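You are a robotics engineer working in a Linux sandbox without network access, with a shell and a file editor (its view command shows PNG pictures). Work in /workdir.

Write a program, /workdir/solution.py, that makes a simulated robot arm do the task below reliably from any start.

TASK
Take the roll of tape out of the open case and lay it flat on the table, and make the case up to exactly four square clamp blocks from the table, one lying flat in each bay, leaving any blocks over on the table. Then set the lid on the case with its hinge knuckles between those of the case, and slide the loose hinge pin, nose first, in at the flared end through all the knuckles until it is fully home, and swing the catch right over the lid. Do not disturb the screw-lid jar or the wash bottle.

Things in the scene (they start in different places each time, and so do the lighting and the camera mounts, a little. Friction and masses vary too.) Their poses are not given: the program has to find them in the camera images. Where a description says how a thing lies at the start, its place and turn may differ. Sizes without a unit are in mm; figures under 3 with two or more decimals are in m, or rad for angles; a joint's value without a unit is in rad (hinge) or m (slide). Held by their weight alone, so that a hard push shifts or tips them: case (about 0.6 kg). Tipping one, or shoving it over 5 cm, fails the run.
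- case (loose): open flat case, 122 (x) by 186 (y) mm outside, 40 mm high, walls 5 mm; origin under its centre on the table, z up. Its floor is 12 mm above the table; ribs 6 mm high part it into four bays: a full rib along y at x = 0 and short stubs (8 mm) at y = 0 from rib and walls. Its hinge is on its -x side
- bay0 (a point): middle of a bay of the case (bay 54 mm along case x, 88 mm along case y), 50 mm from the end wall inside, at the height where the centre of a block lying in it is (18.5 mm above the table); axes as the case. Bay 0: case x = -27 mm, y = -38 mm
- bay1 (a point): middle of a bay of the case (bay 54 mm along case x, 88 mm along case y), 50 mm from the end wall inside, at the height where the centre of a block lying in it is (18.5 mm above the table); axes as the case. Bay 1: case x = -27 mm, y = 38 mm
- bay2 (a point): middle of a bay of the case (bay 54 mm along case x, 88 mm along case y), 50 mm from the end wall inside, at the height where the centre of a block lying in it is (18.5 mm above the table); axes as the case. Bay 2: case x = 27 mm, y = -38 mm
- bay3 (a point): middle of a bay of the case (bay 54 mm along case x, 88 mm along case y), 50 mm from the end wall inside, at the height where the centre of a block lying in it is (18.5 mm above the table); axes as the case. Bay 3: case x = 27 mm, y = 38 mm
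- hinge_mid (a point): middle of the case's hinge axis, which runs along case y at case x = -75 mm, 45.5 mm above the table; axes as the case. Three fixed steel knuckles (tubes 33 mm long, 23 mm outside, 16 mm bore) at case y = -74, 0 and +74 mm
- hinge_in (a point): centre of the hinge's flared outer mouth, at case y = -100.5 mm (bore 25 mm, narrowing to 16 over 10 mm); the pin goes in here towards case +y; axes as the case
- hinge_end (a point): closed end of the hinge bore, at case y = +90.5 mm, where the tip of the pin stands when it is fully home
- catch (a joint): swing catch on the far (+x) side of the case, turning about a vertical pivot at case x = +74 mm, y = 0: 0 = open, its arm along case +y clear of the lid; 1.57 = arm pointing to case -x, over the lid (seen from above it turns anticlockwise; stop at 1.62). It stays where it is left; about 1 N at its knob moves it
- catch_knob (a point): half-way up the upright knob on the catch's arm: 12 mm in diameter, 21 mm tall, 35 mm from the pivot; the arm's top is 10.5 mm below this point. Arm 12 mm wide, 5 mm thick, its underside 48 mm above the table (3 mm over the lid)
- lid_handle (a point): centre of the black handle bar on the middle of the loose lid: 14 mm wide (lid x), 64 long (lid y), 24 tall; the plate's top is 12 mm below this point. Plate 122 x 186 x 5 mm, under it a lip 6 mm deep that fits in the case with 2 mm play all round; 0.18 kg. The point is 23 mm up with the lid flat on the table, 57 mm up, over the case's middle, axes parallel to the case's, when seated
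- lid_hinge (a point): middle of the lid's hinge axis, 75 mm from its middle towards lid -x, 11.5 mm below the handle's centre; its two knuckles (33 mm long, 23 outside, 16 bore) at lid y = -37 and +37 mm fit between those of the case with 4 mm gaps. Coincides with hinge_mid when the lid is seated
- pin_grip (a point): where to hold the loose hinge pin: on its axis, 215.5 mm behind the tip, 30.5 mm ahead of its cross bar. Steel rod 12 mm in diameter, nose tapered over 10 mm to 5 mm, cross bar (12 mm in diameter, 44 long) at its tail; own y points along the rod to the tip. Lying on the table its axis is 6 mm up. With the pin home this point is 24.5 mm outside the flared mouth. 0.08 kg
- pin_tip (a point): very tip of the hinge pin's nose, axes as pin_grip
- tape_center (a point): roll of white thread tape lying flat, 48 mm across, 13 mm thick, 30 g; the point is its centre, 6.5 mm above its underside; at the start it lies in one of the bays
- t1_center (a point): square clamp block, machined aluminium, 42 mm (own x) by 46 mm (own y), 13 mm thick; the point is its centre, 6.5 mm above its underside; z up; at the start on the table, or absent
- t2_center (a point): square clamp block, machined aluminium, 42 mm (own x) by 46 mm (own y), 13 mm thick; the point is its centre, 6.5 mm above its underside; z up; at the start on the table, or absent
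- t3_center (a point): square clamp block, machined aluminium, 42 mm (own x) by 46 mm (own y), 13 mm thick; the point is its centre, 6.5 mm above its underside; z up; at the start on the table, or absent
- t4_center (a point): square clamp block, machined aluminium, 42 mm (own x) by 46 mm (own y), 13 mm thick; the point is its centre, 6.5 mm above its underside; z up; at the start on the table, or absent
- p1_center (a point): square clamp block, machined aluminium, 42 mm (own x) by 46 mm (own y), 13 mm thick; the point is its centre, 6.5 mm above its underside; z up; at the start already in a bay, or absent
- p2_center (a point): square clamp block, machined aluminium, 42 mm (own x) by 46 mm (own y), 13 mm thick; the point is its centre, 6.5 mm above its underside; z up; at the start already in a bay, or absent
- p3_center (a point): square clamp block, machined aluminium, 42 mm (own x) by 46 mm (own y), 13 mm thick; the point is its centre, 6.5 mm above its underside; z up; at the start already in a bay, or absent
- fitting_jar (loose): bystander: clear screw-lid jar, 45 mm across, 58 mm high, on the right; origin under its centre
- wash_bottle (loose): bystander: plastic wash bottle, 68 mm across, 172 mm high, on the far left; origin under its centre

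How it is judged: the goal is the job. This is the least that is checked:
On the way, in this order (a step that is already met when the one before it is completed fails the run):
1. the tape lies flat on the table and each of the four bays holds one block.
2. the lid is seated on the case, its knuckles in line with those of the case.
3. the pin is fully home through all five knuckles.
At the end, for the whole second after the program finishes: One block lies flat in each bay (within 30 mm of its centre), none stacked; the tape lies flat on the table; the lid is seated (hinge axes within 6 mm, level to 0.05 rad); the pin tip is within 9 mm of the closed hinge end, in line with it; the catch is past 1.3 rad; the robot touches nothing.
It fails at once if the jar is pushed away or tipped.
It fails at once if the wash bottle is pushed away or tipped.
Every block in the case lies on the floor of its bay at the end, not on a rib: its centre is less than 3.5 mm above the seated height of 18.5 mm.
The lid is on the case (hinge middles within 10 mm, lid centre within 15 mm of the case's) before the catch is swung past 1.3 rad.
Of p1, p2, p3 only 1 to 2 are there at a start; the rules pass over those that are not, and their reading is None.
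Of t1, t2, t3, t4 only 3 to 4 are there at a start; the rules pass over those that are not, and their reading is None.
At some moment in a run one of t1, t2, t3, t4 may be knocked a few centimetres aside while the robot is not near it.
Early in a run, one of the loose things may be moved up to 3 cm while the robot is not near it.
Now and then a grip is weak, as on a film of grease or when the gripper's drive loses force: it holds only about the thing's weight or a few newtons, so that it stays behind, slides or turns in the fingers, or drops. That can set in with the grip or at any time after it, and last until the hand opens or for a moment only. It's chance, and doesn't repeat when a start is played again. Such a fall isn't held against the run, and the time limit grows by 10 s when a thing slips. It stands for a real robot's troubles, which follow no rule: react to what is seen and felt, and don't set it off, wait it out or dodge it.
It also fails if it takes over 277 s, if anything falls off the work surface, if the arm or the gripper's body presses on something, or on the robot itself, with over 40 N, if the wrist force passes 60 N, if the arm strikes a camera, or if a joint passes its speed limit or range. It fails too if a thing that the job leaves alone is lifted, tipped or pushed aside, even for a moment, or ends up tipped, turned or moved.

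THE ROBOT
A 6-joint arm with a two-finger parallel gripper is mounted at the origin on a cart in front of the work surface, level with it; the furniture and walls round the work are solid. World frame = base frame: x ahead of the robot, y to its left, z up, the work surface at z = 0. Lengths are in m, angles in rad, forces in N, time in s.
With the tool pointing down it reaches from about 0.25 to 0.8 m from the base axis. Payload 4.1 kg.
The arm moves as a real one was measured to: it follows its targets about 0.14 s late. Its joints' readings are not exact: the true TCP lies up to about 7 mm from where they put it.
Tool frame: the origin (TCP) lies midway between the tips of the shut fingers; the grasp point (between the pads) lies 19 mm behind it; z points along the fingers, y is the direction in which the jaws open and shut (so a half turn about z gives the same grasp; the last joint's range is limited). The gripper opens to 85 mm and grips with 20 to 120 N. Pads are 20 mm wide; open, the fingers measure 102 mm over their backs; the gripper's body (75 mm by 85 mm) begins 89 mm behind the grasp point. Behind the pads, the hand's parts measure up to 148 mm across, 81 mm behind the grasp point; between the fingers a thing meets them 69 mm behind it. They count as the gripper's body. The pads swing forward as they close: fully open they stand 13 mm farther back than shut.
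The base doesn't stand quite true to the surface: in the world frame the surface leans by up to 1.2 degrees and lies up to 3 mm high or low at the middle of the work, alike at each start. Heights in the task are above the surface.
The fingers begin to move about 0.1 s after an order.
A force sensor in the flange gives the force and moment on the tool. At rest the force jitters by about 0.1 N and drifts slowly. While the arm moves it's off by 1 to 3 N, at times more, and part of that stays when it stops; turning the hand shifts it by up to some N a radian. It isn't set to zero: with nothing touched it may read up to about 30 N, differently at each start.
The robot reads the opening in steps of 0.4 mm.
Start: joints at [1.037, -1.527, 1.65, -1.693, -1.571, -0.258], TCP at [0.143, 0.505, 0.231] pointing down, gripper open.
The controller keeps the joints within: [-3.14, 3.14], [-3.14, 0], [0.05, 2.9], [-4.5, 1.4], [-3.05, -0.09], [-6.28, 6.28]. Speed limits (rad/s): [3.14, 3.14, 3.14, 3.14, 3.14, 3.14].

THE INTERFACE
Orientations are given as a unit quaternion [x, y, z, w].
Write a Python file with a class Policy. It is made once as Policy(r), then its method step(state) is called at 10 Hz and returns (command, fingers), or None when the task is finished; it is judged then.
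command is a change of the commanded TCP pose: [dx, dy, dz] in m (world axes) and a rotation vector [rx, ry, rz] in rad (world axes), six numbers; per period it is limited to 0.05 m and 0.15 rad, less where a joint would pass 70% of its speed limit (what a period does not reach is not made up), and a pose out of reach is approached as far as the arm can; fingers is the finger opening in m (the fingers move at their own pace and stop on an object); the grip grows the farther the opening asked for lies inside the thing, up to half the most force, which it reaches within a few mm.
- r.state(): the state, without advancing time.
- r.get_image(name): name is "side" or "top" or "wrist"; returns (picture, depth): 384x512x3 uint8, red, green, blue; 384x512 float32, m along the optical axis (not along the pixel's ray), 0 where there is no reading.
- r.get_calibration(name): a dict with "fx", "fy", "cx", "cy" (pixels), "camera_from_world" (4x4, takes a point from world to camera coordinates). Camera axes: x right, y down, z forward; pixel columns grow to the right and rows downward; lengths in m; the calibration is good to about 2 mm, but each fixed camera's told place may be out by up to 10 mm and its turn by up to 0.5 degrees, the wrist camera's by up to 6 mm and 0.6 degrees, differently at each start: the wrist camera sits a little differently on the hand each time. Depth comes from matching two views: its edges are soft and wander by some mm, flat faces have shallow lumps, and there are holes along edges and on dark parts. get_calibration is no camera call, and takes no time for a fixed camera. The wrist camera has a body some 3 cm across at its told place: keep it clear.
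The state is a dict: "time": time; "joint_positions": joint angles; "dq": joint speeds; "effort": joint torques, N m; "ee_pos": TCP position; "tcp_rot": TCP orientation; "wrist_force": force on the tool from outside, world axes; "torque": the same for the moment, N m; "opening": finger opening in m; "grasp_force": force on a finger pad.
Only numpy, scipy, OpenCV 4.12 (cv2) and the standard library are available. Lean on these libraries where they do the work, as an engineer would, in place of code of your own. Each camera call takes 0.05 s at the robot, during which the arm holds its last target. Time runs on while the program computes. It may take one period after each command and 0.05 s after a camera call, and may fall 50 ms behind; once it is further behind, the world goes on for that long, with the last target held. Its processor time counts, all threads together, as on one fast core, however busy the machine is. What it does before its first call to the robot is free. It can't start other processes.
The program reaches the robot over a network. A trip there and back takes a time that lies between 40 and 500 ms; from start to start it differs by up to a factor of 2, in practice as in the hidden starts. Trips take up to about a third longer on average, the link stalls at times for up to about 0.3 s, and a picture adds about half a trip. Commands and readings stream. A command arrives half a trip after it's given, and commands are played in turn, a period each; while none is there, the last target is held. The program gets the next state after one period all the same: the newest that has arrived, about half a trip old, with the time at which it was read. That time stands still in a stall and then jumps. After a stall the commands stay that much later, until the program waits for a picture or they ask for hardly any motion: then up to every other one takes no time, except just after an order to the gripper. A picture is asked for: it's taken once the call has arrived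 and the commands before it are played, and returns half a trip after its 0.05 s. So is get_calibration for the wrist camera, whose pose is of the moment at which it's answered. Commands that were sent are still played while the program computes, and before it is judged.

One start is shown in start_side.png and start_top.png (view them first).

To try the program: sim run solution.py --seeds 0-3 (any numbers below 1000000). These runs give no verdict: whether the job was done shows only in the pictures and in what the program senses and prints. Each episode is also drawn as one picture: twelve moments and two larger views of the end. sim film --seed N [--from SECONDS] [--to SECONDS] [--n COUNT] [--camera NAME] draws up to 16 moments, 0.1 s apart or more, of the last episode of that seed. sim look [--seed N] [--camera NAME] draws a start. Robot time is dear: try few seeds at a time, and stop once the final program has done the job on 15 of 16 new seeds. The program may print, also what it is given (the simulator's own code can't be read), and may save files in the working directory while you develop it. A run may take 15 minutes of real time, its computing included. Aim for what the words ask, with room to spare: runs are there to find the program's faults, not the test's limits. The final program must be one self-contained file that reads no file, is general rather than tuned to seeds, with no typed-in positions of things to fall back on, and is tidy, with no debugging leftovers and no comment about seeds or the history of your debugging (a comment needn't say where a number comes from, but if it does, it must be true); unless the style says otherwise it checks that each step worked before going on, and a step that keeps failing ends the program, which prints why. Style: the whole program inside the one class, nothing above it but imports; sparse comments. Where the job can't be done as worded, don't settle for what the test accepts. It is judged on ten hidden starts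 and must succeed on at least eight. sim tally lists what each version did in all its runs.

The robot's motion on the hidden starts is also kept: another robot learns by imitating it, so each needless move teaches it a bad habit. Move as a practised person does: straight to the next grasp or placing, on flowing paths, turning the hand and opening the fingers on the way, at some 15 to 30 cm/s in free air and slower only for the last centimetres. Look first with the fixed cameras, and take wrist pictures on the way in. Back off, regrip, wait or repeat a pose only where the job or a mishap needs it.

View /workdir/start_side.png

View /workdir/start_top.png

```bash
cd /workdir; ls -la; sim --help; sim run --help; sim film --help; sim look --help; nproc; python3 -c "import numpy, scipy, cv2; print(numpy.__version__, scipy.__version__, cv2.__version__)"; python3 -c "import matplotlib"
```

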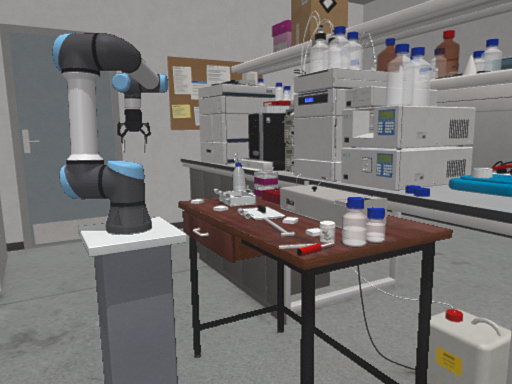

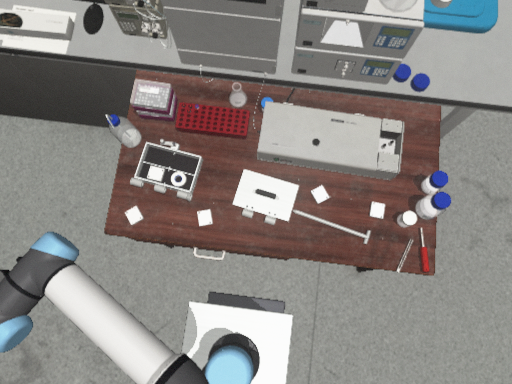

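```text
total 612
drwxr-xr-x  3 agent agent   4096 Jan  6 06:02 .
drwxr-xr-x 23 root  root    4096 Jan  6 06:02 ..
drwxr-xr-x  2 agent agent   4096 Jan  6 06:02 pics
-rw-r--r--  1 agent agent 292225 Jan  1  1970 start_side.png
-rw-r--r--  1 agent agent 316981 Jan  1  1970 start_top.png
usage: sim [-h] {run,look,film,tally} ...

positional arguments:
  {run,look,film,tally}

options:
  -h, --help            show this help message and exit
usage: sim run [-h] [--seeds SEEDS] [--film] program

positional arguments:
  program

options:
  -h, --help     show this help message and exit
  --seeds SEEDS
  --film
usage: sim film [-h] [--seed SEED] [--from START] [--to STOP] [--n N]
                [--camera CAMERA]

options:
  -h, --help       show this help message and exit
  --seed SEED
  --from START
  --to STOP
  --n N
  --camera CAMERA
usage: sim look [-h] [--seed SEED] [--camera CAMERA]

options:
  -h, --help       show this help message and exit
  --seed SEED
  --camera CAMERA
4
2.3.5 1.16.1 4.12.0
Traceback (most recent call last):
  File "<string>", line 1, in <module>
    import matplotlib
ModuleNotFoundError: No module named 'matplotlib'
```

```bash
cd /workdir; mkdir -p data; cat > cap.py <<'E'
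import numpy as np, pickle, time, os
class Policy:
    def __init__(s, r):
        s.r=r
    def step(s, st):
        r=s.r; d={}
        print(st)
        for n in ['top','side','wrist']:
            t=r.state()['time']
            d[n]=r.get_image(n)+(r.get_calibration(n),)
            print(n,d[n][2], t, r.state()['time'])
        d['st']=r.state()
        k=len([f for f in os.listdir('/workdir/data') if f.startswith('cap')])
        pickle.dump(d,open('/workdir/data/cap_%d.pkl'%(int(d['top'][0].sum())),'wb'))
        return None
E
time sim run cap.py --seeds 0-5; ls data pics; sim tally
```

```text
seed 0: ran (1.87 s)
  peaks (forces smoothed over 0.04 s; joint_speed as a share of its limit): {'wrist_N': 0.03, 'joint_speed': 0.0}
  printed:
    {'time': 0.0, 'joint_positions': array([ 1.036896, -1.527108,  1.649616, -1.6932  , -1.5708  , -0.25812 ]), 'dq': array([ 0.00111757, -0.00042428, -0.00113528, -0.00094612, -0.00109117,
           -0.00051134]), 'effort': array([ 4.02757004e-01, -2.56943359e+01, -2.28556177e+01, -2.48090171e+00,
            1.90741047e-02,  3.06184307e-03]), 'ee_pos': array([0.14296056, 0.50514069, 0.23115494]), 'tcp_rot': array([ 7.97589449e-01,  6.03200687e-01, -4.75613117e-05,  2.15015062e-05]), 'wrist_force': array([  8.87839252,  16.93391566, -28.35599235]), 'torque': array([ 0.43564869, -0.5445429 , -0.18769102]), 'grasp_force': 0.0, 'opening': 0.08523800000000001}
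    top {'fx': 430.4719310473096, 'fy': 430.4719310473096, 'cx': 256.73719779492694, 'cy': 194.0894766451504, 'camera_from_world': array([[-2.39784178e-04, -9.99972683e-01, -7.38748368e-03,
            -6.99689817e-03],
           [-9.77878111e-01,  1.77975314e-03, -2.09167951e-01,
             5.15509655e-01],
           [ 2.09175385e-01,  7.17390342e-03, -9.77851826e-01,
             1.27865582e+00],
           [ 0.00000000e+00,  0.00000000e+00,  0.00000000e+00,
             1.00000000e+00]])} 0.0 0.125
    side {'fx': 401.8156196961618, 'fy': 401.8156196961618, 'cx': 257.7153515855416, 'cy': 198.34473426711511, 'camera_from_world': array([[ 0.863832  , -0.50338988, -0.01982195, -0.44223906],
           [-0.08272888, -0.10293314, -0.991242  ,  0.10709181],
           [ 0.49694085,  0.85790641, -0.13056182,  1.36537724],
           [ 0.        ,  0.        ,  0.        ,  1.        ]])} 0.125 0.2667
    wrist {'fx': 320.87356354189546, 'fy': 320.87356354189546, 'cx': 255.43802077586156, 'cy': 190.9577778093133, 'camera_from_world': array([[ 9.62035707e-01, -2.72923596e-01,  9.71776363e-05,
            -1.23296720e-05],
           [-2.66115064e-01, -9.37956977e-01,  2.22304930e-01,
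             4.82545261e-01],
           [-6.05811123e-02, -2.13891141e-01, -9.74977184e-01,
             5.41874879e-01],
           [ 0.00000000e+00,  0.00000000e+00,  0.00000000e+00,
             1.00000000e+00]])} 0.2667 0.5417
seed 1: ran (1.92 s)
  peaks (forces smoothed over 0.04 s; joint_speed as a share of its limit): {'wrist_N': 0.03, 'joint_speed': 0.0}
  printed:
    {'time': 0.0, 'joint_positions': array([ 1.036896, -1.527096,  1.649604, -1.6932  , -1.5708  , -0.258096]), 'dq': array([-0.0001846 ,  0.00049366, -0.00085755, -0.00024079,  0.00253236,
            0.0011317 ]), 'effort': array([ 4.04381822e-01, -2.57041612e+01, -2.28519093e+01, -2.47978898e+00,
            2.73538136e-02,  7.04220181e-03]), 'ee_pos': array([0.14296315, 0.50514508, 0.23115472]), 'tcp_rot': array([ 7.97596687e-01,  6.03191116e-01, -4.75610537e-05,  2.15020770e-05]), 'wrist_force': array([  2.48572668, -16.23653711,  -7.31448375]), 'torque': array([-0.1775516 ,  0.05998954, -0.17769415]), 'grasp_force': 0.0, 'opening': 0.08523800000000001}
    top {'fx': 430.4719310473096, 'fy': 430.4719310473096, 'cx': 256.73719779492694, 'cy': 194.0894766451504, 'camera_from_world': array([[-0.01883606, -0.99978251, -0.00895137, -0.00973975],
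           [-0.98246236,  0.0201694 , -0.18536697,  0.47833749],
           [ 0.1855072 ,  0.0053028 , -0.9826286 ,  1.28402433],
           [ 0.        ,  0.        ,  0.        ,  1.        ]])} 0.0 0.1333
    side {'fx': 401.8156196961618, 'fy': 401.8156196961618, 'cx': 257.7153515855416, 'cy': 198.34473426711511, 'camera_from_world': array([[ 0.86650596, -0.49914305, -0.00486149, -0.45249923],
           [-0.08361452, -0.13553836, -0.98723754,  0.08633068],
           [ 0.49211384,  0.85585371, -0.1591804 ,  1.36057238],
           [ 0.        ,  0.        ,  0.        ,  1.        ]])} 0.1333 0.3167
    wrist {'fx': 320.87356354189546, 'fy': 320.87356354189546, 'cx': 255.43802077586156, 'cy': 190.9577778093133, 'camera_from_world': array([[ 9.62035712e-01, -2.72923577e-01,  9.71933776e-05,
            -2.06226637e-05],
           [-2.66115054e-01, -9.37956998e-01,  2.22304856e-01,
             4.82544650e-01],
           [-6.05810731e-02, -2.13891075e-01, -9.74977201e-01,
             5.41874019e-01],
           [ 0.00000000e+00,  0.00000000e+00,  0.00000000e+00,
             1.00000000e+00]])} 0.3167 0.575
seed 2: ran (1.85 s)
  peaks (forces smoothed over 0.04 s; joint_speed as a share of its limit): {'wrist_N': 0.03, 'joint_speed': 0.0}
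  printed:
    {'time': 0.0, 'joint_positions': array([ 1.036908, -1.527096,  1.649604, -1.6932  , -1.5708  , -0.258096]), 'dq': array([-0.00041942, -0.00068202,  0.0019479 ,  0.00051699,  0.00161994,
           -0.00189595]), 'effort': array([ 4.02783921e-01, -2.57107658e+01, -2.28559105e+01, -2.48105108e+00,
            1.97539799e-02, -5.33248035e-03]), 'ee_pos': array([0.14295709, 0.50514679, 0.23115472]), 'tcp_rot': array([ 7.97593068e-01,  6.03195902e-01, -4.75609247e-05,  2.15023623e-05]), 'wrist_force': array([ -0.66497988,  -6.11071704, -24.35908037]), 'torque': array([ 0.18815265,  0.34388199, -0.08988534]), 'grasp_force': 0.0, 'opening': 0.08523800000000001}
    top {'fx': 430.4719310473096, 'fy': 430.4719310473096, 'cx': 256.73719779492694, 'cy': 194.0894766451504, 'camera_from_world': array([[-0.02937442, -0.99938041, -0.01938901, -0.00261269],
           [-0.97804593,  0.03274011, -0.20580145,  0.50195504],
           [ 0.20630873,  0.01291805, -0.97840167,  1.30841953],
           [ 0.        ,  0.        ,  0.        ,  1.        ]])} 0.0 0.125
    side {'fx': 401.8156196961618, 'fy': 401.8156196961618, 'cx': 257.7153515855416, 'cy': 198.34473426711511, 'camera_from_world': array([[ 0.87077948, -0.49154282, -0.01134715, -0.44565656],
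           [-0.07227704, -0.10514435, -0.99182695,  0.12873818],
           [ 0.48633233,  0.86448269, -0.1270848 ,  1.3599315 ],
           [ 0.        ,  0.        ,  0.        ,  1.        ]])} 0.125 0.2833
    wrist {'fx': 320.87356354189546, 'fy': 320.87356354189546, 'cx': 255.43802077586156, 'cy': 190.9577778093133, 'camera_from_world': array([[ 9.62035698e-01, -2.72923628e-01,  9.72769906e-05,
            -3.31488542e-05],
           [-2.66115110e-01, -9.37956940e-01,  2.22305032e-01,
             4.82548681e-01],
           [-6.05810540e-02, -2.13891263e-01, -9.74977160e-01,
             5.41875761e-01],
           [ 0.00000000e+00,  0.00000000e+00,  0.00000000e+00,
             1.00000000e+00]])} 0.2833 0.5167
seed 3: ran (1.86 s)
  peaks (forces smoothed over 0.04 s; joint_speed as a share of its limit): {'wrist_N': 0.03, 'joint_speed': 0.0}
  printed:
    {'time': 0.0, 'joint_positions': array([ 1.036908, -1.527096,  1.649604, -1.6932  , -1.570788, -0.258096]), 'dq': array([-0.00072953,  0.00110256,  0.00095652,  0.00089183,  0.00010695,
           -0.00145375]), 'effort': array([ 3.96512786e-01, -2.57218623e+01, -2.28575985e+01, -2.47264501e+00,
            2.32897014e-02, -1.00973469e-03]), 'ee_pos': array([0.1429539 , 0.50514868, 0.23115472]), 'tcp_rot': array([ 7.97593068e-01,  6.03195901e-01, -4.98387584e-05,  1.59515540e-05]), 'wrist_force': array([8.02115907, 0.04508341, 0.90012867]), 'torque': array([-0.00116079, -0.10532961, -0.05117581]), 'grasp_force': 0.0, 'opening': 0.08523800000000001}
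    top {'fx': 430.4719310473096, 'fy': 430.4719310473096, 'cx': 256.73719779492694, 'cy': 194.0894766451504, 'camera_from_world': array([[-0.01205269, -0.99984963, -0.01246765, -0.0160455 ],
           [-0.98125925,  0.01422481, -0.19216644,  0.49661719],
           [ 0.19231489,  0.00991787, -0.98128315,  1.30690281],
           [ 0.        ,  0.        ,  0.        ,  1.        ]])} 0.0 0.1167
    side {'fx': 401.8156196961618, 'fy': 401.8156196961618, 'cx': 257.7153515855416, 'cy': 198.34473426711511, 'camera_from_world': array([[ 0.86678147, -0.49714158,  0.03924452, -0.44851851],
           [-0.04129841, -0.1499843 , -0.98782547,  0.06981331],
           [ 0.49697518,  0.85460807, -0.15053477,  1.36822779],
           [ 0.        ,  0.        ,  0.        ,  1.        ]])} 0.1167 0.2917
    wrist {'fx': 320.87356354189546, 'fy': 320.87356354189546, 'cx': 255.43802077586156, 'cy': 190.9577778093133, 'camera_from_world': array([[ 9.62035732e-01, -2.72923507e-01,  9.72192816e-05,
            -1.85473629e-05],
           [-2.66114988e-01, -9.37957004e-01,  2.22304908e-01,
             4.82544476e-01],
           [-6.05810475e-02, -2.13891136e-01, -9.74977189e-01,
             5.41874079e-01],
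           [ 0.00000000e+00,  0.00000000e+00,  0.00000000e+00,
             1.00000000e+00]])} 0.2917 0.525
seed 4: ran (2.02 s)
  peaks (forces smoothed over 0.04 s; joint_speed as a share of its limit): {'wrist_N': 0.03, 'joint_speed': 0.0}
  printed:
    {'time': 0.0, 'joint_positions': array([ 1.036908, -1.527096,  1.649604, -1.693188, -1.5708  , -0.258096]), 'dq': array([-2.98642764e-05,  6.07621186e-04,  2.14839160e-04, -1.00294767e-03,
           -3.90170041e-04, -6.34155573e-05]), 'effort': array([ 4.01477223e-01, -2.57165793e+01, -2.28576321e+01, -2.47807976e+00,
            1.30531704e-02, -4.03540963e-03]), 'ee_pos': array([0.14295521, 0.50514361, 0.23115352]), 'tcp_rot': array([ 7.97593067e-01,  6.03195901e-01, -5.31117330e-05,  2.37801960e-05]), 'wrist_force': array([-20.05056284,  -1.74733955,  -6.02455605]), 'torque': array([ 0.01504245,  0.62793999, -0.21539556]), 'grasp_force': 0.0, 'opening': 0.08523800000000001}
    top {'fx': 430.4719310473096, 'fy': 430.4719310473096, 'cx': 256.73719779492694, 'cy': 194.0894766451504, 'camera_from_world': array([[-7.69983984e-02, -9.96890008e-01, -1.67796963e-02,
             1.22080211e-02],
           [-9.74473183e-01,  7.88053575e-02, -2.10218293e-01,
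             5.13682201e-01],
           [ 2.10886846e-01,  1.64892181e-04, -9.77510466e-01,
             1.26543498e+00],
           [ 0.00000000e+00,  0.00000000e+00,  0.00000000e+00,
             1.00000000e+00]])} 0.0 0.1583
    side {'fx': 401.8156196961618, 'fy': 401.8156196961618, 'cx': 257.7153515855416, 'cy': 198.34473426711511, 'camera_from_world': array([[ 0.86343395, -0.50382298,  0.02538141, -0.45926303],
           [-0.048006  , -0.13214821, -0.9900668 ,  0.10144726],
           [ 0.50217251,  0.85363883, -0.13828778,  1.35975887],
           [ 0.        ,  0.        ,  0.        ,  1.        ]])} 0.1583 0.3583
    wrist {'fx': 320.87356354189546, 'fy': 320.87356354189546, 'cx': 255.43802077586156, 'cy': 190.9577778093133, 'camera_from_world': array([[ 9.62035724e-01, -2.72923536e-01,  9.71033609e-05,
            -1.99664725e-05],
           [-2.66114978e-01, -9.37956955e-01,  2.22305125e-01,
             4.82543785e-01],
           [-6.05812220e-02, -2.13891313e-01, -9.74977139e-01,
             5.41873622e-01],
           [ 0.00000000e+00,  0.00000000e+00,  0.00000000e+00,
             1.00000000e+00]])} 0.3583 0.6667
seed 5: ran (1.87 s)
  peaks (forces smoothed over 0.04 s; joint_speed as a share of its limit): {'wrist_N': 0.03, 'joint_speed': 0.0}
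  printed:
    {'time': 0.0, 'joint_positions': array([ 1.036908, -1.527108,  1.649604, -1.693212, -1.5708  , -0.258108]), 'dq': array([ 0.00068762,  0.00214904, -0.00016759, -0.0018431 ,  0.0010593 ,
           -0.00054095]), 'effort': array([ 4.02218358e-01, -2.57303119e+01, -2.28651369e+01, -2.47462631e+00,
            1.10421700e-02,  3.55307627e-03]), 'ee_pos': array([0.14295856, 0.50514928, 0.23116201]), 'tcp_rot': array([ 7.97589449e-01,  6.03200687e-01, -3.64594096e-05,  1.69464762e-05]), 'wrist_force': array([  3.82080599, -19.89794009,  -3.91026386]), 'torque': array([-1.17250818, -0.39031476,  0.82948073]), 'grasp_force': 0.0, 'opening': 0.08523800000000001}
    top {'fx': 430.4719310473096, 'fy': 430.4719310473096, 'cx': 256.73719779492694, 'cy': 194.0894766451504, 'camera_from_world': array([[-0.04006431, -0.99910704, -0.01341569, -0.00245739],
           [-0.97534515,  0.04202052, -0.21664743,  0.50409286],
           [ 0.21701771,  0.0044051 , -0.97615773,  1.29779214],
           [ 0.        ,  0.        ,  0.        ,  1.        ]])} 0.0 0.1333
    side {'fx': 401.8156196961618, 'fy': 401.8156196961618, 'cx': 257.7153515855416, 'cy': 198.34473426711511, 'camera_from_world': array([[ 0.87866939, -0.47721039, -0.01450314, -0.42908461],
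           [-0.07656192, -0.11085615, -0.99088303,  0.1110989 ],
           [ 0.47125192,  0.87176898, -0.13394205,  1.37265397],
           [ 0.        ,  0.        ,  0.        ,  1.        ]])} 0.1333 0.2917
    wrist {'fx': 320.87356354189546, 'fy': 320.87356354189546, 'cx': 255.43802077586156, 'cy': 190.9577778093133, 'camera_from_world': array([[ 9.62035725e-01, -2.72923531e-01,  9.69922259e-05,
            -2.78016765e-05],
           [-2.66114958e-01, -9.37956992e-01,  2.22304992e-01,
             4.82548802e-01],
           [-6.05812889e-02, -2.13891155e-01, -9.74977170e-01,
             5.41876035e-01],
           [ 0.00000000e+00,  0.00000000e+00,  0.00000000e+00,
             1.00000000e+00]])} 0.2917 0.5417
6 run
data:
cap_68555121.pkl
cap_69524122.pkl
cap_76008702.pkl
cap_76910391.pkl
cap_77668465.pkl
cap_79260782.pkl

pics:
version 1, cap.py: 6 runs, on seeds 0-5; peak wrist force 0 N, highest fall 0 mm, largest shift of a thing to be left alone 0 mm
The program as it stands hasn't run.

real	0m40.993s
user	0m0.061s
sys	0m0.040s
```

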